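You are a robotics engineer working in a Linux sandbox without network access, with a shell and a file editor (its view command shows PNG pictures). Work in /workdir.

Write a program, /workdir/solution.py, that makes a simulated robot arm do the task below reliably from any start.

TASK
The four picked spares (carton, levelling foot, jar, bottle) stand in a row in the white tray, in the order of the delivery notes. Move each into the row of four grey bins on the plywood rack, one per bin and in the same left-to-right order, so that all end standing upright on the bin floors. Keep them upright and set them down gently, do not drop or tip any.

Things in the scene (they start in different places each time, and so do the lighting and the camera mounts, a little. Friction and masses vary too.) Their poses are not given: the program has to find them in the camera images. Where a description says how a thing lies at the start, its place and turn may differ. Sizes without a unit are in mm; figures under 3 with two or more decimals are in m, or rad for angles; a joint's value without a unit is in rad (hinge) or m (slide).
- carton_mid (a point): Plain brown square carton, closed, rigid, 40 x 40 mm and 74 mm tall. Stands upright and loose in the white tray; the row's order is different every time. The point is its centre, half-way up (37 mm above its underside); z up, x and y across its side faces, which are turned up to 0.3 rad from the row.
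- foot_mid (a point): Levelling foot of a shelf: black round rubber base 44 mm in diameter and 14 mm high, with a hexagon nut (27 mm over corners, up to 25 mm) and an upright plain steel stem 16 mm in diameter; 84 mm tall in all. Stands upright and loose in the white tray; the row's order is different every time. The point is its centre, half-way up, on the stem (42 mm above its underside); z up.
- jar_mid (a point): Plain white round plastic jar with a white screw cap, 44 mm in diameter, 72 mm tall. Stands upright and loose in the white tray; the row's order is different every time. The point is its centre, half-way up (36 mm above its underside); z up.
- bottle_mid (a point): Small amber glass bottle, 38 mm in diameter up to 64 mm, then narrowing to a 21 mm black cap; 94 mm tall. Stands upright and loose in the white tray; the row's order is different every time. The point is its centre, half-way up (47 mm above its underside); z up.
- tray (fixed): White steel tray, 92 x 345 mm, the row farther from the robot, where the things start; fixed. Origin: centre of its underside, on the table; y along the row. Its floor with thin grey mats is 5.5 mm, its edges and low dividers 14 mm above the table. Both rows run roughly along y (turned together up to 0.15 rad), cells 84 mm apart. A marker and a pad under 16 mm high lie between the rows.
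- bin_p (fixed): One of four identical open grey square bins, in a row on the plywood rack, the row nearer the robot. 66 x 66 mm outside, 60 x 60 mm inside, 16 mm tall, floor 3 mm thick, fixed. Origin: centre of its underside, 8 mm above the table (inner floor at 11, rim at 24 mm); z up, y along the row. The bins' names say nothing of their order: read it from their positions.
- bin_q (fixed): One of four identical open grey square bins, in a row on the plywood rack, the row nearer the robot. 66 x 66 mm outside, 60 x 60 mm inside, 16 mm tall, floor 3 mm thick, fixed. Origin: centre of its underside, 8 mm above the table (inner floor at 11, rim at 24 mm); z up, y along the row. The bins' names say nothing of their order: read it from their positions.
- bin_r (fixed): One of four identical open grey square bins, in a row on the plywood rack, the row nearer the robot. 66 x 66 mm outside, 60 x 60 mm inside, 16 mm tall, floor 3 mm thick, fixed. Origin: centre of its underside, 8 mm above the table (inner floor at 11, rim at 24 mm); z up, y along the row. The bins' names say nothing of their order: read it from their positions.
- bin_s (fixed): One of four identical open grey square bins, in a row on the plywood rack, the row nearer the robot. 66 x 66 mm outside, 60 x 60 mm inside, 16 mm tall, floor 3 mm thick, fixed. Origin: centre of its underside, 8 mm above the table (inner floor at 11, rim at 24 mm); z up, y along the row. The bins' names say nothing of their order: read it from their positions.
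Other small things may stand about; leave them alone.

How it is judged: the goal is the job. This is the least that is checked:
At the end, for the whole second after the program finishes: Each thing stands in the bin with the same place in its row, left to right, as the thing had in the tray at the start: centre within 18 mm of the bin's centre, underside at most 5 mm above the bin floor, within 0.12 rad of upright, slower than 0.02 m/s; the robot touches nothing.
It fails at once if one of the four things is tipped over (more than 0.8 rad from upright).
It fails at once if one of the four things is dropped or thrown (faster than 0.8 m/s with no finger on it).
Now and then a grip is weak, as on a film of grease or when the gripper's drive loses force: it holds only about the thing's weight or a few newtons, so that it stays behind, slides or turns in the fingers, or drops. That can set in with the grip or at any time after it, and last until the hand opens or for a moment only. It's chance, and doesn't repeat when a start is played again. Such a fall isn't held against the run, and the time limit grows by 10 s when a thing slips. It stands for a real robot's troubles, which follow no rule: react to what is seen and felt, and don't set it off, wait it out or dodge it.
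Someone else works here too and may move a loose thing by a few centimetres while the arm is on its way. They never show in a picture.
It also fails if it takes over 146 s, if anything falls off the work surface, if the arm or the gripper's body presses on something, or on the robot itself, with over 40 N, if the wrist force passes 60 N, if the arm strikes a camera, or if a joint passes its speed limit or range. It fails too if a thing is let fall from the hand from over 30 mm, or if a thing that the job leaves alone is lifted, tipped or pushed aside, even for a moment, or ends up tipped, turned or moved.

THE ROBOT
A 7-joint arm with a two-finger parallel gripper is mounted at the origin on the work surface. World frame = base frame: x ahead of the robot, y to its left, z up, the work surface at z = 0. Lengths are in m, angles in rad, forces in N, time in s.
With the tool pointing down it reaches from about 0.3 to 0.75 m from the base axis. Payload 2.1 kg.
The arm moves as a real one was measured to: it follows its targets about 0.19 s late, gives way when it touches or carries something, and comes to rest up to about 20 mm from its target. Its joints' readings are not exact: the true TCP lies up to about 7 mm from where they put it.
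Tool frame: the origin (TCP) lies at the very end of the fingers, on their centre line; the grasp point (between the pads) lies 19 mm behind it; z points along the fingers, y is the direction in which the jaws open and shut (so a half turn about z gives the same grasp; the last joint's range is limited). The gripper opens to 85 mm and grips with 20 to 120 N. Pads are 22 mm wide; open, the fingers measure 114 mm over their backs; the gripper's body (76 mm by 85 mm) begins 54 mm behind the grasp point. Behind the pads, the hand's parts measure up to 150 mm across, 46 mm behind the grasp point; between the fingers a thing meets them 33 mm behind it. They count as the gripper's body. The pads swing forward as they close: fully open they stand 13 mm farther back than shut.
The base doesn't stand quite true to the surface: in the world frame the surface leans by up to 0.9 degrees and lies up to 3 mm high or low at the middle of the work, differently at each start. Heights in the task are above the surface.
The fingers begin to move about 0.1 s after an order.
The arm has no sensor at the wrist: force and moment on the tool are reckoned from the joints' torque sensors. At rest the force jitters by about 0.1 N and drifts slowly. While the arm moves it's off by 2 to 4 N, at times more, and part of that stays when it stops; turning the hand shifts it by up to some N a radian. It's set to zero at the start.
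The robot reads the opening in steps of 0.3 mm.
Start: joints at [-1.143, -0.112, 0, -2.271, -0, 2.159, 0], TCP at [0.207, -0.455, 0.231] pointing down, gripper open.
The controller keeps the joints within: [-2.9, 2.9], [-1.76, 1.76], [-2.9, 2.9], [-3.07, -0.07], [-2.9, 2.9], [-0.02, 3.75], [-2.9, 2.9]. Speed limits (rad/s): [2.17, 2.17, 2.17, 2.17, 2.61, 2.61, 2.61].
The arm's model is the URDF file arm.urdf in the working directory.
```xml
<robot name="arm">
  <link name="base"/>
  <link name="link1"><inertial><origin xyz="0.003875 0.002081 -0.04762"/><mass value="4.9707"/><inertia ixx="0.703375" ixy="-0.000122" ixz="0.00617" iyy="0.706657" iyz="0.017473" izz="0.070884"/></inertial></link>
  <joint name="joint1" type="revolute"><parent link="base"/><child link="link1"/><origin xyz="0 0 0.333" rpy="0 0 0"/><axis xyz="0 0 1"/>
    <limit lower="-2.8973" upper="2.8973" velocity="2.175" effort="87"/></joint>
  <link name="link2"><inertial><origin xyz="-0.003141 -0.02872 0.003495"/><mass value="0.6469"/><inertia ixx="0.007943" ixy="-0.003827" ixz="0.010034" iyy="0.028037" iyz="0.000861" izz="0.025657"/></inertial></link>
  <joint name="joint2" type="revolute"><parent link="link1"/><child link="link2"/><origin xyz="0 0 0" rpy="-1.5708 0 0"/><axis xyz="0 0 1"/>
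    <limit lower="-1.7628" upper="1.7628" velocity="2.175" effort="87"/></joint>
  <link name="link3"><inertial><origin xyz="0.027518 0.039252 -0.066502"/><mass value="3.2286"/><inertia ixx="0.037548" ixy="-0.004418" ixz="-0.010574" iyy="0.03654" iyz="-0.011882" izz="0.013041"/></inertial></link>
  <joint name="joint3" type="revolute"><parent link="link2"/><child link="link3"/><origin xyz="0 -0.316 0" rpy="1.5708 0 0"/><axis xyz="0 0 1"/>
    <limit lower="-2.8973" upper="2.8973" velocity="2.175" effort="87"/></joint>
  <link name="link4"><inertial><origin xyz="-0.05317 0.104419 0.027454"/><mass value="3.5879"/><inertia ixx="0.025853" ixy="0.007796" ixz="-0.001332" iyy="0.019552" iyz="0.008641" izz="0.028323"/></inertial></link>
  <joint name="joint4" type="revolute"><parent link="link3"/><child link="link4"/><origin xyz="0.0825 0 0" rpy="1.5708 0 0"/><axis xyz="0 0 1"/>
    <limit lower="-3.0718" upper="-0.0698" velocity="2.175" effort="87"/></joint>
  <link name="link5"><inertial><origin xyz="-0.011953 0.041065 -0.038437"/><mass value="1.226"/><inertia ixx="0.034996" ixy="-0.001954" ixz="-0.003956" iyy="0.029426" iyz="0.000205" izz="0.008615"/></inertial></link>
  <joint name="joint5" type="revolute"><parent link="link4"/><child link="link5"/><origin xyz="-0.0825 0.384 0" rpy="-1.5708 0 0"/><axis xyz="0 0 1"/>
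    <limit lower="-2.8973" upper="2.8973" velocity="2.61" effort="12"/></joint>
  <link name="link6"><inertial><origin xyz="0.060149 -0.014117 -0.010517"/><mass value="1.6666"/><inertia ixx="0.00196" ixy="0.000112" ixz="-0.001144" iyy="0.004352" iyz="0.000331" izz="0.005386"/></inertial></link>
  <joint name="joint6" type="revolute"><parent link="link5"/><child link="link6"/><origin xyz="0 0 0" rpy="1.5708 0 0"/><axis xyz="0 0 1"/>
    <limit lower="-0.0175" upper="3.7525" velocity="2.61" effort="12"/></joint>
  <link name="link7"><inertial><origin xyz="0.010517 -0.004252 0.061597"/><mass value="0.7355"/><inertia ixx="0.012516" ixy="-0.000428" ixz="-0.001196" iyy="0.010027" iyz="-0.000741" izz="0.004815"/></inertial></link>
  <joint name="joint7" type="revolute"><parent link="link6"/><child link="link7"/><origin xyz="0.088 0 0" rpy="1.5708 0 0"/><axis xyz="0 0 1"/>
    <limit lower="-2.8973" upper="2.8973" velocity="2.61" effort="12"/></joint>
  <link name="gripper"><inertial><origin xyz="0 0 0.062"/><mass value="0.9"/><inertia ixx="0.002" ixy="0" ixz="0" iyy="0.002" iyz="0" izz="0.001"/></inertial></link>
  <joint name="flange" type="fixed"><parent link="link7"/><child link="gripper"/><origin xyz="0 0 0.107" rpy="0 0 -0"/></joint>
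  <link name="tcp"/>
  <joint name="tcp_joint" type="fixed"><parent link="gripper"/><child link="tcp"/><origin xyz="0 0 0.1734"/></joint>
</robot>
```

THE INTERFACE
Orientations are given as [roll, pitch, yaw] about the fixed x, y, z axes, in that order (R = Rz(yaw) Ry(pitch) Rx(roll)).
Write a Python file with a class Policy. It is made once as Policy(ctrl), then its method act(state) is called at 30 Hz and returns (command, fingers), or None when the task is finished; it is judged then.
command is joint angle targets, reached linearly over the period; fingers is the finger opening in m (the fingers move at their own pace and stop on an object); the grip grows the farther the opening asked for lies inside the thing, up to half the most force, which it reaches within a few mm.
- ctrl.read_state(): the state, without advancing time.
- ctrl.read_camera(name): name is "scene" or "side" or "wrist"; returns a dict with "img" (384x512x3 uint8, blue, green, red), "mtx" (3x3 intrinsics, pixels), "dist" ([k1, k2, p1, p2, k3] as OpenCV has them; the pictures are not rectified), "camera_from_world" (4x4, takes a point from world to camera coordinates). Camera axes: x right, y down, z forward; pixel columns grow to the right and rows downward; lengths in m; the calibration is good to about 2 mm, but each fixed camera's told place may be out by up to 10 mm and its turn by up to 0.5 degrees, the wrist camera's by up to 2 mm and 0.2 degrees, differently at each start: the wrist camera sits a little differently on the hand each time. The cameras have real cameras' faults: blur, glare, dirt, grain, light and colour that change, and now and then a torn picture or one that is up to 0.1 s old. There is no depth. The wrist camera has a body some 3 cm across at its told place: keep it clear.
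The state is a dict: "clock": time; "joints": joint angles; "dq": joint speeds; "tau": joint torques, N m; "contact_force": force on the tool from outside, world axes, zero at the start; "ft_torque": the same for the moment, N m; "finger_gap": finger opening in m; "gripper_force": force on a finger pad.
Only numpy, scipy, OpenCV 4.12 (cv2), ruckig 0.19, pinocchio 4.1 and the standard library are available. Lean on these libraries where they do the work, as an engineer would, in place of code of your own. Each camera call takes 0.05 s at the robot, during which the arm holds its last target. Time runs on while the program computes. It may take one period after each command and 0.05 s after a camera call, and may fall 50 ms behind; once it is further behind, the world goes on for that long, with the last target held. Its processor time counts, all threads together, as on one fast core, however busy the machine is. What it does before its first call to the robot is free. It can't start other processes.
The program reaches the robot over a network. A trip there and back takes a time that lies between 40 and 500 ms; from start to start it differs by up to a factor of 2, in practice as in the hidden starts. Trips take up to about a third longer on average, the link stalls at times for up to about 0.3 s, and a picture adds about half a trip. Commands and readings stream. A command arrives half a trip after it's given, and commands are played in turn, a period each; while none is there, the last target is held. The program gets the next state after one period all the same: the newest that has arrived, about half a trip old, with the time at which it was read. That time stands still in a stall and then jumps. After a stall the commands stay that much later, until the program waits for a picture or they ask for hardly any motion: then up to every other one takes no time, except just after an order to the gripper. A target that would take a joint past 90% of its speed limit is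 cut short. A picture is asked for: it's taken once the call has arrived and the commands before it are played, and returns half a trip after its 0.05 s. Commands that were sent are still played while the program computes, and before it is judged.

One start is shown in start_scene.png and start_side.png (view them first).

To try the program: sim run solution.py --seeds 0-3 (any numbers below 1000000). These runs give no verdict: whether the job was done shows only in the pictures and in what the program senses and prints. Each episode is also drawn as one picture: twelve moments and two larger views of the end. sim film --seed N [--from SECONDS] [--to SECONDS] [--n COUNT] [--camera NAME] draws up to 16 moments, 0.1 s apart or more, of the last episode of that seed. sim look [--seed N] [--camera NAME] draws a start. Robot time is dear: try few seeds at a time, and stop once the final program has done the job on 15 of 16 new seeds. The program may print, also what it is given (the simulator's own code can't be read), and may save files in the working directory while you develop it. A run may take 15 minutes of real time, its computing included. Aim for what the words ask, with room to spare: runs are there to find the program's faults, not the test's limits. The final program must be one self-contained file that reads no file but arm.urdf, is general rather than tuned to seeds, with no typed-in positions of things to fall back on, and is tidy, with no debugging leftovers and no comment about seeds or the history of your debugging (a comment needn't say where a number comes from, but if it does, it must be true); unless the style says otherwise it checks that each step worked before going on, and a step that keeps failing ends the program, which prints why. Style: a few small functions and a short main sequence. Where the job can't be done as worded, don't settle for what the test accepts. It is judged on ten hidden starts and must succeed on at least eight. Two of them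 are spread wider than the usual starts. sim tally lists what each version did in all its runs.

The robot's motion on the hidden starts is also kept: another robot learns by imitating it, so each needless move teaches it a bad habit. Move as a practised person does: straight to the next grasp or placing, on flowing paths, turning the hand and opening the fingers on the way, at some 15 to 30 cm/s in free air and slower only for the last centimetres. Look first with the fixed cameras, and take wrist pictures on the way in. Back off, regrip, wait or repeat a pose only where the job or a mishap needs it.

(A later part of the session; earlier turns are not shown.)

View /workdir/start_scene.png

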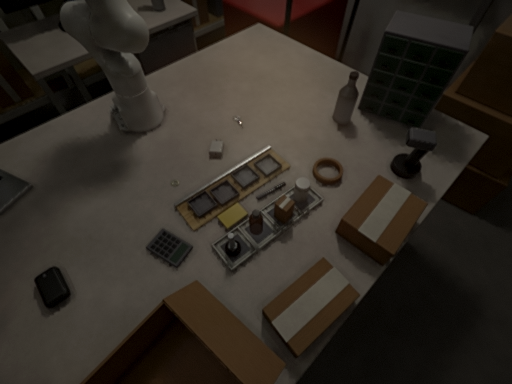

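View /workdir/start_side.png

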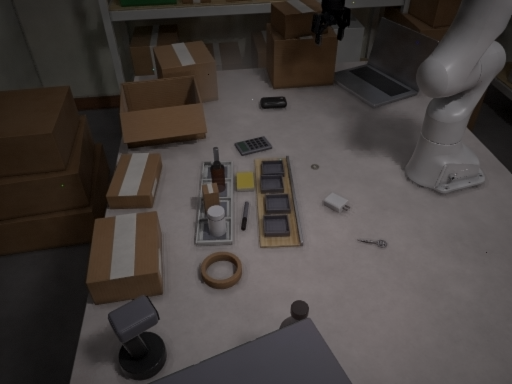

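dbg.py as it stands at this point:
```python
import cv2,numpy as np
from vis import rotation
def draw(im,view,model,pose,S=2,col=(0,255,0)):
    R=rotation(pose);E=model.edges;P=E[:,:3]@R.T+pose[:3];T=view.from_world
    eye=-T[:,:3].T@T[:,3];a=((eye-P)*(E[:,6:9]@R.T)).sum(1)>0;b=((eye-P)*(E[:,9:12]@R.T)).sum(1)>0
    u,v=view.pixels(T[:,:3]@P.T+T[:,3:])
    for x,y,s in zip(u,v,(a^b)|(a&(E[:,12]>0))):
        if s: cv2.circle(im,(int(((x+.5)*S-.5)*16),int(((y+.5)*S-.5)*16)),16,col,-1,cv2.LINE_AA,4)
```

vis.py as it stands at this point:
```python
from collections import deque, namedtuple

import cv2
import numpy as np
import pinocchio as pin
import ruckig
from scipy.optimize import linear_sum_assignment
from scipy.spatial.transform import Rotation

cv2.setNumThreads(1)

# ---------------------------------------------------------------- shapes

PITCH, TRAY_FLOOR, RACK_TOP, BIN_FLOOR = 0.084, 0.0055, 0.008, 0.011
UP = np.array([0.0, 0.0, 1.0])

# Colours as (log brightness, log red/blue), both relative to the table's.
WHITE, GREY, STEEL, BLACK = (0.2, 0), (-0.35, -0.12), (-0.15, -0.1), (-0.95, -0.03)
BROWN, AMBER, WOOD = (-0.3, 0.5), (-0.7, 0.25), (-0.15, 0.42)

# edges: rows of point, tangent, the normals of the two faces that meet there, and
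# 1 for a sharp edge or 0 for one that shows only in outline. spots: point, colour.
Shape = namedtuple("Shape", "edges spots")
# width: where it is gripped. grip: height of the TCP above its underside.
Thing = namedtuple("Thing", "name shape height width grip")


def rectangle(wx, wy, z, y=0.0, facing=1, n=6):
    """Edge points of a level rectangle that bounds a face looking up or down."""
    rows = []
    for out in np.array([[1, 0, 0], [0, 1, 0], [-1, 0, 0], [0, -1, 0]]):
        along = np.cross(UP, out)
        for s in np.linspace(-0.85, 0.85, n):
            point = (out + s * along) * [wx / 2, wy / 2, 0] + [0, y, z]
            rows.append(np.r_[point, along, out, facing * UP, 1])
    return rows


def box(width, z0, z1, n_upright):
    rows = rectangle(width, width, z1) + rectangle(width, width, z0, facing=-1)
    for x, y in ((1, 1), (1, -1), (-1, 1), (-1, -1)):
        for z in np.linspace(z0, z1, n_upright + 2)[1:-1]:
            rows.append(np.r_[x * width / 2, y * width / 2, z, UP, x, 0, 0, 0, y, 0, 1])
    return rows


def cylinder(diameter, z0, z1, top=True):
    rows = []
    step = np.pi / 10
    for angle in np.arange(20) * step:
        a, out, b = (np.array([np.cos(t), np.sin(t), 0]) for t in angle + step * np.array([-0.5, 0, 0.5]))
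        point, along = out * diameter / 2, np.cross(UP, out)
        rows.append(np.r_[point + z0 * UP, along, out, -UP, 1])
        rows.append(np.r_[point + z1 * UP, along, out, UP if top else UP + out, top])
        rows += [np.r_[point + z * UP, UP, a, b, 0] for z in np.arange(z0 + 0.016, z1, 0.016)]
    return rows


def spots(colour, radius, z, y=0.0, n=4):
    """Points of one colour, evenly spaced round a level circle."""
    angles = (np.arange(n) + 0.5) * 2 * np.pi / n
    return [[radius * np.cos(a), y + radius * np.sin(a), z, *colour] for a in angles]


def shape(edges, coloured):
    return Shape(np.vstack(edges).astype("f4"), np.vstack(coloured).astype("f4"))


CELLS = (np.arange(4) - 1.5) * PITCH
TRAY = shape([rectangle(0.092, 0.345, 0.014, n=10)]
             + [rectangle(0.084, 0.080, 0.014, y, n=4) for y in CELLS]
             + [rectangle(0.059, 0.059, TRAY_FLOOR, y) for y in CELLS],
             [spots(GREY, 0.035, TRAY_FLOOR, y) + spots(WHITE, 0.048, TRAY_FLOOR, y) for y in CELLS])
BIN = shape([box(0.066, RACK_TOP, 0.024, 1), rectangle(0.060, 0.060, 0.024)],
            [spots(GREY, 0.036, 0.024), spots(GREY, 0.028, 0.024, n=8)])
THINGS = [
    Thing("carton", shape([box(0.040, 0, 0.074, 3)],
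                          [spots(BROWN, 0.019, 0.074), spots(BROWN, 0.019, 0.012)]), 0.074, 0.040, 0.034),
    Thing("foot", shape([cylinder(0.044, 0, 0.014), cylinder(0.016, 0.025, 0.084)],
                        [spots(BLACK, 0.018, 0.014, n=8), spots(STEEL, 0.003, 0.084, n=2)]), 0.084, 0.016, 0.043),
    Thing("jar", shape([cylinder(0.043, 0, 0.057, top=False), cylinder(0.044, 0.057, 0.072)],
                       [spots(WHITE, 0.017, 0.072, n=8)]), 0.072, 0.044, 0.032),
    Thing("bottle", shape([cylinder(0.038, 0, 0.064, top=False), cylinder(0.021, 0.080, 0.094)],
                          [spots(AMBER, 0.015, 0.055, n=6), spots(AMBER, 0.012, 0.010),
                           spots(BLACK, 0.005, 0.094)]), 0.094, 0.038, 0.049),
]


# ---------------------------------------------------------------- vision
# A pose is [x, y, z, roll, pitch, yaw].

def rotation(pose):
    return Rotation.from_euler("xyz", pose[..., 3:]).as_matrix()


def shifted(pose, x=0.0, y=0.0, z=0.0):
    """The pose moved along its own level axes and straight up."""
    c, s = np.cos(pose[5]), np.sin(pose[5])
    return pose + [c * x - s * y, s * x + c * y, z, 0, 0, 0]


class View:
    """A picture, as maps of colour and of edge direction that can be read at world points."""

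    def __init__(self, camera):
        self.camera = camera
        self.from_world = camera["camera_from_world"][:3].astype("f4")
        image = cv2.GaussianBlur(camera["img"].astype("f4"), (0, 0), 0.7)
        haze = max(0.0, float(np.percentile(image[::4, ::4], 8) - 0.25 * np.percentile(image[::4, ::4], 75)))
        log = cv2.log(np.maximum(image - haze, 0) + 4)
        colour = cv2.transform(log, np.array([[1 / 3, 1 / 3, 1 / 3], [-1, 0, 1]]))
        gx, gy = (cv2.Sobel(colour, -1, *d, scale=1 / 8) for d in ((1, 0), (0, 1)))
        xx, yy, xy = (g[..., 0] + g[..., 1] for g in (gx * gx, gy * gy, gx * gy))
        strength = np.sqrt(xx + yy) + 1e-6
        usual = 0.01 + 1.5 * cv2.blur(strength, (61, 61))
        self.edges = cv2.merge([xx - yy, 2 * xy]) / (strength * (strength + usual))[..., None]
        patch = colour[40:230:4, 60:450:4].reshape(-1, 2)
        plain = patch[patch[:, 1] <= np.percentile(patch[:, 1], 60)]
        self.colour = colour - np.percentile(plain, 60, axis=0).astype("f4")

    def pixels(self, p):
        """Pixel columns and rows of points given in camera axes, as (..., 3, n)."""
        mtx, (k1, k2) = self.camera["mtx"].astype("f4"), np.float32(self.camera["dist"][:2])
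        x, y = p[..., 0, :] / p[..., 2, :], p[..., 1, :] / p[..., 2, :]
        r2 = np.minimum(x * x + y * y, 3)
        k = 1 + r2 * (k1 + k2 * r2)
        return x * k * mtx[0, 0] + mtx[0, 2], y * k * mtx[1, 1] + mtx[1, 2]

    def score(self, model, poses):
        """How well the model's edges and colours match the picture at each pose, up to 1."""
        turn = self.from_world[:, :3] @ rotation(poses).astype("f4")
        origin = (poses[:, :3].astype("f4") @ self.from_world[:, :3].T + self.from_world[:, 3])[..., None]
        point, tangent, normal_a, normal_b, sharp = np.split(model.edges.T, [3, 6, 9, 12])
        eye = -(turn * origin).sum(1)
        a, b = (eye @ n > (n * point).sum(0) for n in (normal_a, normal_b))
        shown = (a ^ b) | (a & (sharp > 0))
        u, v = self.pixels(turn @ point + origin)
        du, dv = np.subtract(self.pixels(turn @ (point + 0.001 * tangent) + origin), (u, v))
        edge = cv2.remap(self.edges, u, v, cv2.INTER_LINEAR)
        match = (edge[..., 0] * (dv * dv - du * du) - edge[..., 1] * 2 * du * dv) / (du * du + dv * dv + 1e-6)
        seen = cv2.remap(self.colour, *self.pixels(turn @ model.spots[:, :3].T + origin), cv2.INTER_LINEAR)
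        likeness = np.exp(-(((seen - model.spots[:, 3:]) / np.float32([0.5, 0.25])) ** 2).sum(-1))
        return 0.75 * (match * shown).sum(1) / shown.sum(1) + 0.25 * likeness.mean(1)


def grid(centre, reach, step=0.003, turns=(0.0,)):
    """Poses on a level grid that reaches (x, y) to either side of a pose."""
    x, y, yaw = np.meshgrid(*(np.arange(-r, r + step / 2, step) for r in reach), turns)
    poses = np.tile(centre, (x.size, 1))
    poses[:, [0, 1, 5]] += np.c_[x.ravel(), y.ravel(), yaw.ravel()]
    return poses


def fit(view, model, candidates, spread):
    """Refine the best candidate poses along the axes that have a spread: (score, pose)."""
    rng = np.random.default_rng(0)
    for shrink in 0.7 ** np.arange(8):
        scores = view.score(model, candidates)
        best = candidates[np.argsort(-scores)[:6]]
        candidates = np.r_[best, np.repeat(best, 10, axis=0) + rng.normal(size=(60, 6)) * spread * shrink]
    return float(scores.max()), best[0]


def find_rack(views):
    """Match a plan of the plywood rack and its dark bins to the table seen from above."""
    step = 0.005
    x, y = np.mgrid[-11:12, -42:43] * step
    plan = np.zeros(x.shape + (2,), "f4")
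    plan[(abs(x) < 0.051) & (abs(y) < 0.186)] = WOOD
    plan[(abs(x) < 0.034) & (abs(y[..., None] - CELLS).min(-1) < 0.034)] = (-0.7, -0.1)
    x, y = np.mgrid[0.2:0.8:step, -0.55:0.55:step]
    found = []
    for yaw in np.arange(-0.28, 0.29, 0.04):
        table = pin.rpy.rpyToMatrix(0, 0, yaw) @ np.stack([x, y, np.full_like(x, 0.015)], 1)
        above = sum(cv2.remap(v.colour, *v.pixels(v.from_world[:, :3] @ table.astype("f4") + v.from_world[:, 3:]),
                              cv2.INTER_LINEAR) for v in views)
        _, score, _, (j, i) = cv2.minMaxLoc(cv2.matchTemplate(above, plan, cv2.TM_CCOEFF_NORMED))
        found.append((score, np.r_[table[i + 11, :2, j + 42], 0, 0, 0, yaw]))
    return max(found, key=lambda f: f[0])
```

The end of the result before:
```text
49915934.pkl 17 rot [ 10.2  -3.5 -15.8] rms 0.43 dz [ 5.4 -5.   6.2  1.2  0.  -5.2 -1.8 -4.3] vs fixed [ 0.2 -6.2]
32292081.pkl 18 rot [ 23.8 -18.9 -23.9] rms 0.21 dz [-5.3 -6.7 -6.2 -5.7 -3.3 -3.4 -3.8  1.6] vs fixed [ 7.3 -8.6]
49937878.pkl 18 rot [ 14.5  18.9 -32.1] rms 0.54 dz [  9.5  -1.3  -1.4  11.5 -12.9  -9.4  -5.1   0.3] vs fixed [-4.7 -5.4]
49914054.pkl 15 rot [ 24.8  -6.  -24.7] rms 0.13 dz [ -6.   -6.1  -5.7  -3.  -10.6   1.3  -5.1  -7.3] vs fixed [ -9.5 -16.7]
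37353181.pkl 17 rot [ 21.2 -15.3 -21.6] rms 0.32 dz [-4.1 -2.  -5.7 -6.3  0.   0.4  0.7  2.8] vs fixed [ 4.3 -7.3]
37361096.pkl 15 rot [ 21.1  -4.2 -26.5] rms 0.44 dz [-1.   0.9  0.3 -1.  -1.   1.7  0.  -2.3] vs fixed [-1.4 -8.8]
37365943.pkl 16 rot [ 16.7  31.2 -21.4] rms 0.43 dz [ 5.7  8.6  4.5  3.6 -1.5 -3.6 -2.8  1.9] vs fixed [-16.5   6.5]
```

```bash
cd /workdir; python3 - <<'E'
s=open('vis.py').read()
s=s.replace('''def rectangle(wx, wy, z, y=0.0, facing=1, n=6):
    """Edge points of a level rectangle that bounds a face looking up or down."""''','''def rectangle(wx, wy, z, y=0.0, facing=1, walls=1, n=6):
    """Edge points of a level rectangle, between a face looking up or down and walls looking out or in."""''')
s=s.replace("np.r_[point, along, out, facing * UP, 1]","np.r_[point, along, walls * out, facing * UP, 1]")
s=s.replace("rectangle(0.060, 0.060, 0.024)],","rectangle(0.060, 0.060, 0.024),\n             rectangle(0.060, 0.060, BIN_FLOOR, facing=-1, walls=-1)],")
s=s.replace("g[..., 0] + g[..., 1] for g","g[..., 0] + CW * g[..., 1] for g").replace("UP = np","CW = 1\nUP = np")
open('vis.py','w').write(s)
E
cat > ba.py <<'E'
exec(open('vis.py').read()+open('arm.py').read())
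import pickle,glob,sys
from scipy.optimize import least_squares
CW=float(sys.argv[1])
np.set_printoptions(precision=1,suppress=True,linewidth=170)
CELL=shape([rectangle(.059,.059,TRAY_FLOOR,n=12)],[spots(GREY,.035,TRAY_FLOOR),spots(WHITE,.048,TRAY_FLOOR)])
A=Arm();d=pickle.load(open(sorted(glob.glob('data/start*'))[0],'rb'))
M=d['wrist']['camera_from_world']@A.placement(d['state']['joints']).homogeneous
RUN=[]
for f in sorted(glob.glob('data/sv*'))+sorted(glob.glob('data/run*')):
    d=pickle.load(open(f,'rb'))
    if 'w' in d: C=[d['scene'],d['side']]+d['w']
    else: C=[p[2] for i,p in enumerate(d['pics']) if i<2 or p[0]=='wrist']
    V=[View(c) for c in C];_,rack=find_rack(V[:2])
    tray=np.mean([fit(v,TRAY,grid(shifted(rack,.165),(.04,.04),.004),[.002,.002,0,0,0,.02])[1] for v in V[:2]],0);t0=tray
    tray=fit(V[2],TRAY,grid(tray,(.024,.024)),[.002,.002,0,0,0,.015])[1];rack[5]=tray[5];rack[:2]+=(tray-t0)[:2]
    obs=[];X0=np.array([shifted(rack,0,y,.024)[:3] for y in CELLS]+[shifted(tray,0,y,TRAY_FLOOR)[:3] for y in CELLS])
    px=lambda v,P:np.ravel(v.pixels((v.from_world[:,:3]@P+v.from_world[:,3])[:,None]))
    for n,v in enumerate(V[2:]):
        H=np.linalg.inv(v.camera['camera_from_world'])@M;q=np.array([0,.3,0,-2,0,2.3,1.5])
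        for _ in range(6):q=A.solve(H[:3,3],H[:3,:3],q)
        dH=np.linalg.inv(A.placement(q).homogeneous)@H
        for i,X in enumerate(X0):
            u=px(v,X)
            if not(50<u[0]<450 and 50<u[1]<215): continue
            s,p=fit(v,BIN if i<4 else CELL,grid(np.r_[X[:2],0,0,0,tray[5]],(.024,.024) if i<4 else (.009,.009),.0015),[.001,.001,.002,0,0,.02])
            if s>.43: obs.append((v,i,px(v,p[:3]+[0,0,X[2]]),q,dH))
    RUN.append((f,obs,X0,tray,t0))
def r1(o,x,run):
    f,obs,X0,tray,t0=run;X=X0.copy();X[:4,:2]+=x[:8].reshape(4,2)
    tr=tray+[x[8],x[9],0,0,0,x[10]];X[4:]=[shifted(tr,0,y,TRAY_FLOOR)[:3] for y in CELLS]
    X[:,2]+=x[11]+(X[:,:2]-X0[:,:2].mean(0))@x[12:14];r=[]
    for v,i,u,q,dH in obs:
        T=M@np.linalg.inv(A.placement(q+o).homogeneous@dH)
        r+=list(np.ravel(v.pixels((T[:3,:3]@X[i]+T[:3,3])[:,None]))-u)
    return np.r_[r,.5*x[11]/.002,.5*x[12:14]/.007,.5*(tr-t0)[[0,1,5]]/[.005,.005,.008]]
s=least_squares(lambda x:np.concatenate([r1(x[:7],x[7+14*k:21+14*k],r) for k,r in enumerate(RUN)]+[.5*x[:7]/.012]),np.zeros(7+14*len(RUN)),loss='soft_l1',f_scale=.7,x_scale=.005)
print(CW,'offs',s.x[:7]*1e3)
for k,r in enumerate(RUN):
    x=s.x[7+14*k:21+14*k];e=r1(s.x[:7],x,r);n=np.linalg.norm(e[:-6].reshape(-1,2),axis=1);b=np.array([o[1]<4 for o in r[1]])
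    s2=least_squares(lambda y:np.r_[r1(y[:7],y[7:],r),.5*(y[:7]-s.x[:7])/.006],np.r_[s.x[:7],x],loss='soft_l1',f_scale=.7,x_scale=.005)
    print(r[0][-12:],b.sum(),len(b),'plane',x[11:]*1e3,'bin err %.2f %.2f cell %.2f %.2f'%(n[b].mean(),n[b].max(),n[~b].mean(),n[~b].max()),'fixed',e[-3:]*10,'own',s2.x[:7]*1e3)
E
for c in 1 3 8; do OMP_NUM_THREADS=1 python3 ba.py $c > ba$c.txt & done; wait; cat ba?.txt
```

```text
1.0 offs [-12.6   0.4  18.7  -1.3  16.2   1.3   1.8]
49915934.pkl 10 14 plane [-0.5 -0.2  7.7] bin err 2.21 5.06 cell 0.27 0.28 fixed [-0.5  3.2  0.3] own [-11.9   5.3  19.1  23.6   1.2   1.6  10.9]
32292081.pkl 9 17 plane [-1.2  0.4 -2.5] bin err 0.93 3.72 cell 2.00 11.97 fixed [ 3.2 -4.4  4.5] own [-14.7  -1.   18.8  -4.6  27.1  -1.4   0.8]
49937878.pkl 8 15 plane [-2.6 -1.1  9.6] bin err 2.67 5.29 cell 0.52 1.19 fixed [ 0.8  1.1 -6.3] own [-10.2  -1.   17.9   2.1  16.6   1.4   5.6]
49914054.pkl 8 14 plane [-6.3  2.9  7.5] bin err 0.75 2.60 cell 1.49 6.26 fixed [ -7.3 -13.8  -0.8] own [-9.2 -6.1 20.7  8.3 22.2 -8.1 -0.5]
37353181.pkl 10 22 plane [ 1.9  7.2 -7.2] bin err 1.45 3.17 cell 1.93 15.15 fixed [ 0.7 -1.2 -5.9] own [-10.9   2.5  19.   -2.6  21.5   2.5  -9.7]
37361096.pkl 10 12 plane [ 0.8  2.3 -2. ] bin err 0.88 1.85 cell 1.33 1.41 fixed [-14.5  -2.9  66. ] own [-14.1   1.7  17.3  -0.8  11.3   1.6   2. ]
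37365943.pkl 10 17 plane [  0.7 -26.7  12.1] bin err 1.63 3.51 cell 5.67 13.79 fixed [-4.9  9.6 32.8] own [-22.4  -1.3  15.8  -6.5  10.4   4.1  21.6]
3.0 offs [-13.1   3.8  20.5   4.8  15.7  -1.1   0.2]
49915934.pkl 10 15 plane [-0.2  0.2 12. ] bin err 1.84 4.64 cell 1.53 4.32 fixed [ 2.6  4.5 14. ] own [-14.8   8.   17.8  17.    0.6  -6.5  12.1]
32292081.pkl 10 17 plane [-1.  -0.9 -2.9] bin err 0.51 0.90 cell 0.58 0.79 fixed [ 5. -4.  2.] own [-13.3   2.6  20.8  -0.8  19.7  -4.8   0.2]
49937878.pkl 9 16 plane [-2.7 -1.5  7.5] bin err 2.25 5.05 cell 0.64 1.31 fixed [ 2.   2.  -5.2] own [-11.4   2.6  19.4   6.6  17.4  -1.1   5.1]
49914054.pkl 8 14 plane [-5.7  1.1  6.2] bin err 0.42 0.97 cell 1.45 5.91 fixed [ -5.9 -13.3  -2.9] own [-8.3 -3.8 22.2  8.  18.9 -6.3 -2.5]
37353181.pkl 10 21 plane [ 1.6  3.9 -1.9] bin err 1.36 3.01 cell 0.66 1.43 fixed [ 2.1 -0.2 -2.6] own [-12.9   5.8  21.2   2.8  19.2  -0.8 -12.2]
37361096.pkl 9 12 plane [ 1.7  1.4 -1. ] bin err 0.67 1.66 cell 6.53 12.11 fixed [ 1.3 -2.6 -1.4] own [-11.8   5.   23.2   4.1  11.6   2.2   1.1]
37365943.pkl 10 18 plane [  2.4 -12.5  -0.4] bin err 1.49 4.40 cell 6.89 11.32 fixed [-5.   9.9 53.7] own [-27.2   3.6  19.    0.2  19.1   5.6   5.2]
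8.0 offs [ 1.4  2.3  5.8  4.1 18.8 -2.8 -1.2]
49915934.pkl 10 15 plane [-2.2 10.5  4.9] bin err 1.72 4.29 cell 1.64 4.47 fixed [ 2.2  4.2 13.4] own [ -0.7   3.8   3.6  16.1   5.9 -10.4   6.4]
32292081.pkl 10 17 plane [ 0.  -1.3 -3.1] bin err 0.41 0.94 cell 0.48 0.69 fixed [ 4.2 -4.1  1.6] own [ 1.4  2.2  6.8 -0.6 21.1 -5.   1. ]
49937878.pkl 8 15 plane [-2.2  2.  12.5] bin err 2.01 3.87 cell 0.53 1.02 fixed [ 1.4  1.8 -4.7] own [ 3.3  1.7  3.7  4.2 21.2 -1.8  0.7]
49914054.pkl 8 14 plane [-4.8  1.4  6.1] bin err 0.43 1.18 cell 1.41 5.98 fixed [ -6.4 -13.3  -3.9] own [ 6.4 -4.   8.3  8.1 22.6 -7.1 -3.5]
37353181.pkl 10 21 plane [ 2.4 -0.   1.4] bin err 1.39 3.22 cell 0.47 1.25 fixed [ 1.7 -0.7 -2.7] own [  1.9   3.9   7.    0.5  20.   -0.3 -10. ]
37361096.pkl 9 12 plane [1.5 2.3 2.3] bin err 1.50 4.55 cell 6.59 12.16 fixed [ 0.5 -3.  -1.6] own [ 3.   3.   8.8  2.1 13.  -0.  -0.3]
37365943.pkl 9 17 plane [-0.5 -1.5 -4. ] bin err 0.96 2.83 cell 4.45 15.16 fixed [-3.  10.1 11.8] own [-3.4  3.3 -5.2  6.6 24.3 -2.1 -2.2]
```

```bash
cd /workdir; sed -i 's/obs.append((v,i,px(v,p\[:3\]+\[0,0,X\[2\]\]),q,dH))/obs.append((v,i,px(v,p[:3]+[0,0,X[2]]),q,dH));PP[id(v),i]=p/; s/^RUN=\[\]/RUN=[];PP={}/' ba.py; cat >> ba.py <<'E'
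from dbg import draw
T=[]
for k,r in enumerate(RUN):
    n=np.linalg.norm(r1(s.x[:7],s.x[7+14*k:21+14*k],r)[:-6].reshape(-1,2),axis=1)
    for e,(v,i,u,q,_) in zip(n,r[1]):
        if i<4:
            im=cv2.resize(v.camera['img'],None,fx=3,fy=3,interpolation=cv2.INTER_CUBIC);draw(im,v,BIN,PP[id(v),i],3)
            im=cv2.getRectSubPix(im,(360,360),tuple(map(float,u*3)));cv2.putText(im,'%d/%d %.1f'%(k,i,e),(5,20),0,.7,(0,0,255),2);T.append((e,im))
print('all bins',np.percentile([t[0] for t in T],[50,80,90,100]))
T=[t[1] for t in sorted(T,key=lambda t:-t[0])[:15]]
cv2.imwrite('v0.png',np.vstack([np.hstack(T[i:i+5]) for i in(0,5,10)]))
E
OMP_NUM_THREADS=1 python3 ba.py 6 | tail -1
```

View /workdir/v0.png

```text
all bins [0.9 2.3 2.8 5. ]
```

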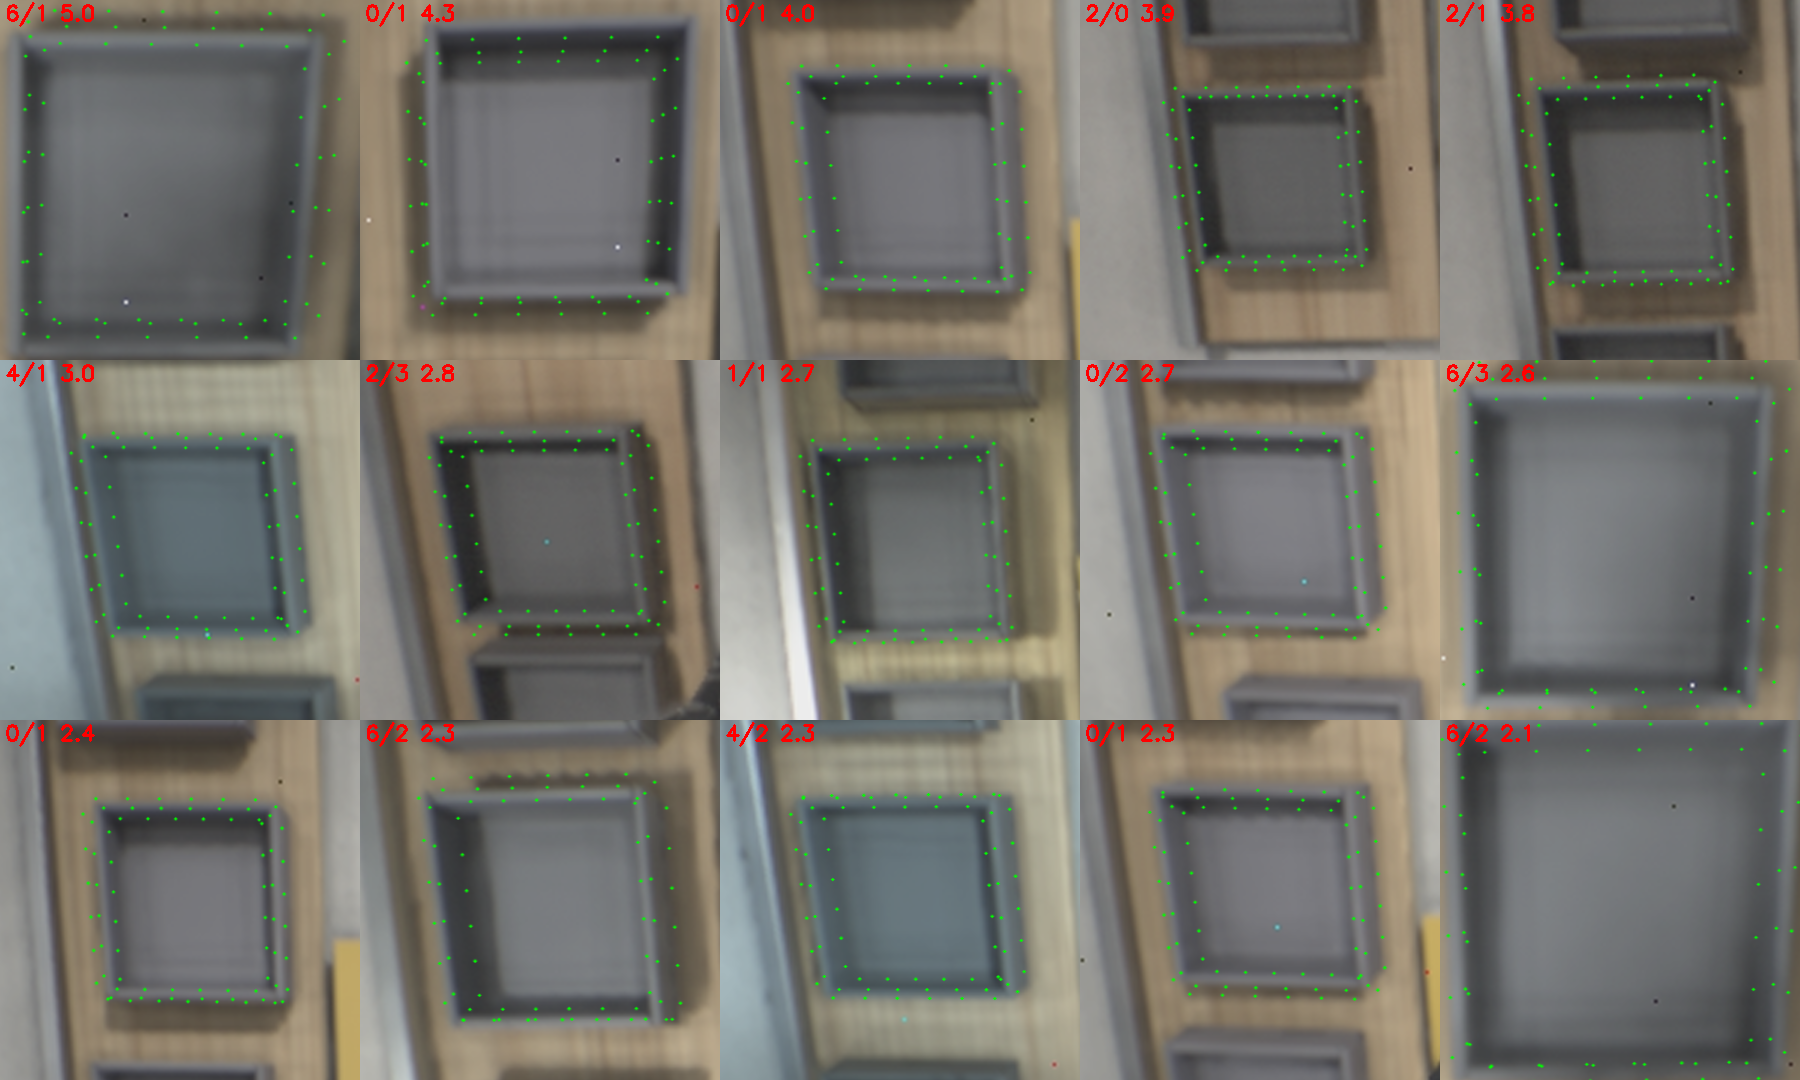

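```bash
cd /workdir; python3 - <<'E'
import re
s=open('vis.py').read()
def sub(a,b):
    global s
    assert a in s,a
    s=s.replace(a,b)
sub("CW = 1\n","")
sub('''# edges: rows of point, tangent, the normals of the two faces that meet there, and
# 1 for a sharp edge or 0 for one that shows only in outline. spots: point, colour.''','''# edges: rows of point, tangent, the normals of the two faces that meet there, 1 for a sharp edge or 0
# for one that shows only in outline, and how the colour changes outward. spots: rows of point, colour.''')
sub('''(-0.15, 0.42)
''','''(-0.15, 0.42)
ANY_CHANGE, BRIGHTER, REDDER = (0, 0), (1, 0), (0, 1.5)
''')
sub('''facing=1, walls=1, n=6):
    """Edge points of a level rectangle, between a face looking up or down and walls looking out or in."""''','''facing=1, sharp=1, change=ANY_CHANGE, n=6):
    """Edge points of a level rectangle that bounds a face looking up or down."""''')
sub("walls * out, facing * UP, 1]","out, facing * UP, sharp, change]")
a=s.index("def box");b=s.index("def cylinder")
s=s[:a]+'''def box(width, height):
    rows = rectangle(width, width, height) + rectangle(width, width, 0, facing=-1)
    for x, y in ((1, 1), (1, -1), (-1, 1), (-1, -1)):
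        rows += [np.r_[x * width / 2, y * width / 2, z * height, UP, x, 0, 0, 0, y, 0, 1, ANY_CHANGE]
                 for z in (0.25, 0.5, 0.75)]
    return rows


'''+s[b:]
sub("out, -UP, 1]","out, -UP, 1, ANY_CHANGE]");sub("+ out, top]","+ out, top, ANY_CHANGE]");sub("a, b, 0]","a, b, 0, ANY_CHANGE]")
sub("box(0.040, 0, 0.074, 3)","box(0.040, 0.074)")
a=s.index("TRAY = shape");b=s.index("THINGS =")
s=s[:a]+'''TRAY = shape([rectangle(0.084, 0.080, 0.014, y, change=BRIGHTER, n=3) for y in CELLS]
             + [rectangle(0.059, 0.059, TRAY_FLOOR, y, change=BRIGHTER) for y in CELLS],
             [spots(GREY, 0.035, TRAY_FLOOR, y) + spots(WHITE, 0.048, TRAY_FLOOR, y) for y in CELLS])
BIN = shape([rectangle(0.066, 0.066, 0.024, sharp=0, change=REDDER, n=12),
             rectangle(0.066, 0.066, RACK_TOP, facing=-1, change=REDDER, n=12),
             rectangle(0.060, 0.060, 0.024, change=BRIGHTER, n=8)], [spots(GREY, 0.034, 0.024)])
'''+s[b:]
a=s.index("        xx, yy, xy");b=s.index("        patch =")
s=s[:a]+'''        usual = 0.01 + 1.5 * cv2.blur(np.hypot(gx[..., 0], gy[..., 0]), (61, 61))
        self.slopes = cv2.merge([gx, gy]) / usual[..., None]
'''+s[b:]
sub("sharp = np.split(model.edges.T, [3, 6, 9, 12])","sharp, change = np.split(model.edges.T, [3, 6, 9, 12, 13])")
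a=s.index("        edge = cv2.remap");b=s.index("        seen =")
s=s[:a]+'''        du, dv = (du, dv) / (np.hypot(du, dv) + 1e-6)
        gx, gy = np.split(np.array(cv2.split(cv2.remap(self.slopes, u, v, cv2.INTER_LINEAR))), 2)
        across, along = gy * du - gx * dv, abs(gx * du + gy * dv).sum(0)
        across = np.where(change.any(0), across[0] * change[0] + across[1] * change[1], abs(across).sum(0))
        match = (across - along) / (1 + abs(across) + along)
'''+s[b:]
open('vis.py','w').write(s)
E
sed -i 's/TRAY_FLOOR,n=12/TRAY_FLOOR,change=BRIGHTER,n=12/; s/if s>.43/if s>.33/; s/(.009,.009)/(.015,.015)/' ba.py; OMP_NUM_THREADS=1 python3 ba.py 1; cp v0.png v1.png; python3 tv.py | grep -v '^ *\['
```

```text
1.0 offs [ 3.8 -0.3  2.9 -1.  25.5 -4.9 -5. ]
49915934.pkl 10 16 plane [-1.8  8.4  3.8] bin err 0.19 0.54 cell 0.24 0.33 fixed [-2.6  5.  -0.5] own [ 2.2 -0.3  2.5  2.2 24.7 -7.3 -4.4]
32292081.pkl 10 17 plane [ 1.  -2.5 -0.4] bin err 0.30 0.56 cell 0.29 0.51 fixed [ 2.1 -1.2  4.4] own [ 3.2  0.7  2.4 -1.4 24.6 -4.7 -1.3]
49937878.pkl 10 18 plane [-2.3  3.2  3.2] bin err 0.81 4.42 cell 0.21 0.54 fixed [-1.6  3.3 -4.1] own [ 4.  -1.2  2.9  2.  24.7 -8.5 -6.8]
49914054.pkl 6 13 plane [-5.1 -1.1 -3. ] bin err 0.09 0.24 cell 1.66 9.16 fixed [ -7.4 -12.8  -0.2] own [ 7.2 -6.9  5.6 -0.8 24.7 -8.8 -6.1]
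37353181.pkl 11 22 plane [0.6 8.3 8.1] bin err 0.21 0.53 cell 0.27 0.42 fixed [-1.9 -0.5 -0.1] own [ 3.7  2.8  3.1  0.6 26.7 -4.  -6.1]
37361096.pkl 10 16 plane [ 3.7 -7.1 -4.9] bin err 1.11 7.63 cell 2.37 10.79 fixed [-30.1  -9.7  -3. ] own [ 6.9  1.8  6.2 -4.4 26.8  0.6 -6.5]
37365943.pkl 10 18 plane [-1.1 -6.5 -2.2] bin err 0.17 0.34 cell 5.03 22.39 fixed [-22.   10.9   3.8] own [-2.5 -3.2 -1.  -4.6 24.2 -6.6 -1.6]
all bins [0.2 0.4 0.5 7.6]
rack 0.6115266680717468 [538.4  51.6   0.    0.    0.   40. ] 0.13421976300000016
 tray 0.29 [701.7  58.4   0.    0.    0.   31.3]
 tray 0.31 [702.6  55.1   0.    0.    0.   26.2]
0.17533766900000014
0 0.30 [699.2  46.7  -0.9  27. ] bin 0.52 [536.8 -87.8  26.4] carton [44.7 20.  29.6 20.4] [701.7 -72.8 148. ] 0.152
0 0.31 [700.4  48.4  -0.4  28.6] bin 0.52 [537.8 -86.5  16.4] carton [51.8 22.3 31.4 20.5] [702.6 -71.  158.8] 0.137
1 0.42 [701.9  49.5   0.4  31.9] bin 0.53 [545.9   2.4  18.7] jar [20.6 22.  49.5 12.8] [701.8  11.7  31.9] 0.135
2 0.38 [703.8  50.7   2.2  33.1] bin 0.48 [535.1  93.1  17.2] foot [23.  39.2 27.8 21.7] [703.6  90.6  33.1] 0.128
3 0.38 [703.8  50.7   2.2  33.1] bin 0.44 [536.3 172.2  25.2] bottle [25.2 34.9 33.9 45.9] [693.9 183.2  33.1] 0.135
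3 0.25 [705.8  51.9   5.1  37.8] bin 0.46 [538.3 175.4  21.3] bottle [26.  27.7 32.3 43.4] [695.1 185.6  37.8] 0.134
rack 0.5920378565788269 [ 508.6   -0.9    0.     0.     0.  -120. ] 0.13653063199999993
 tray 0.19 [ 665.3  -26.8    0.     0.     0.  -130.4]
 tray 0.1 [ 675.6  -22.     0.     0.     0.  -123.7]
0.175392086
0 0.35 [ 669.7  -39.6   -0.5 -116.9] bin 0.48 [ 488.8 -136.8 -123.7] bottle [26.5 28.3 29.  54.4] [ 657.1 -156.6 -116.9] 0.133
0 0.39 [ 671.4  -38.2    0.2 -112.3] bin 0.47 [ 489.8 -136.5 -122.9] bottle [24.6 23.  35.6 48.4] [ 658.7 -155.4 -112.3] 0.132
1 0.45 [ 673.5  -37.7    0.7 -113.4] bin 0.45 [ 499.5  -56.4 -110.7] foot [21.8 43.1 32.  20. ] [ 677.6  -78.9 -113.4] 0.135
2 0.28 [ 675.6  -36.4    1.8 -113. ] bin 0.43 [ 523.3   21.6 -105.2] jar [21.2 18.4 45.5 14.8] [ 676.3    2.7 -113. ] 0.136
3 0.28 [ 675.6  -36.4    1.8 -113. ] bin 0.45 [ 528.5  108.6 -123.5] carton [48.5 19.4 28.2 19.4] [ 690.1   96.3 -301.9] 0.136
3 0.18 [ 676.9  -36.6   -1.3 -121.3] bin 0.47 [ 527.8  108.6 -120.2] carton [45.5 19.6 25.9 20.6] [ 692.7   95.4 -279.4] 0.133
rack 0.6123155355453491 [ 481.6   67.8    0.     0.     0.  -120. ] 0.14937263300000048
 tray 0.21 [647.9  52.8   0.    0.    0.  -54.2]
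 tray 0.27 [649.4  61.5   0.    0.    0.  -56.2]
0.19203740100000033
0 0.34 [647.4  47.   -3.7 -67.5] bin 0.43 [467.1 -60.9 -67.5] jar [20.8 17.7 55.2 15.6] [647.2 -78.1 -67.5] 0.137
0 0.36 [648.1  49.   -3.4 -60.3] bin 0.40 [468.3 -59.7 -53.4] jar [22.1 16.3 50.1 14.1] [645.8 -75.6 -60.3] 0.139
1 0.41 [649.7  49.5  -3.1 -57.7] bin 0.41 [478.   21.4 -70. ] bottle [23.5 26.4 27.5 49.4] [656.    6.5 -57.7] 0.146
2 0.34 [651.2  50.4  -0.1 -56.9] bin 0.39 [493.8 101.  -66.1] foot [23.4 38.3 25.6 23.2] [650.1  98.1 -56.9] 0.142
3 0.34 [651.2  50.4  -0.1 -56.9] bin 0.38 [498.5 178.  -61.8] carton [62.8 23.6 31.7 19.8] [ 653.7  182.4 -344.2] 0.134
3 0.20 [652.2  51.4   1.2 -62.9] bin 0.39 [500.  179.1 -66.3] carton [50.  16.8 27.9 19. ] [ 654.5  182.6 -326.3] 0.134
rack 0.6338697671890259 [ 416.4 -123.7    0.     0.     0.   -80. ] 0.12892426700000037
 tray 0.26 [ 577.4 -142.5    0.     0.     0.  -117. ]
 tray 0.24 [ 593.2 -127.     0.     0.     0.  -124.5]
0.16931043599999995
0 0.24 [ 574.9 -150.2   -6.7 -120.2] bin 0.52 [ 399.1 -266.7 -122.2] bottle [22.  24.  30.5 36.1] [ 566.1 -286.8 -120.2] 0.149
0 0.27 [ 575.6 -149.5   -1.1 -115.8] bin 0.42 [ 402.5 -264.6 -124.3] bottle [20.4 24.7 27.6 49.4] [ 566.5 -282.6 -115.8] 0.144
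1 0.40 [ 576.6 -157.4   -2.4 -113.3] bin 0.41 [ 404.3 -173.9 -119.9] carton [48.3 16.1 28.8 18.2] [ 571.6 -195.9 -332.9] 0.141
2 0.27 [ 578.7 -157.4   -5.1 -112.4] bin 0.36 [ 417.8  -92.6 -110.2] foot [22.2 36.9 24.1 23.9] [ 581.6 -114.8 -112.4] 0.133
3 0.27 [ 578.7 -157.4   -5.1 -112.4] bin 0.41 [ 420.8  -19.  -119.8] jar [23.1 20.9 59.  14.3] [ 596.9  -34.1 -112.4] 0.140
3 0.18 [ 578.4 -155.4    3.5 -132.8] bin 0.26 [ 414.4  -14.8 -123.5] jar [19.1 17.8 47.3 15.4] [ 598.3  -33.1 -132.8] 0.129
```

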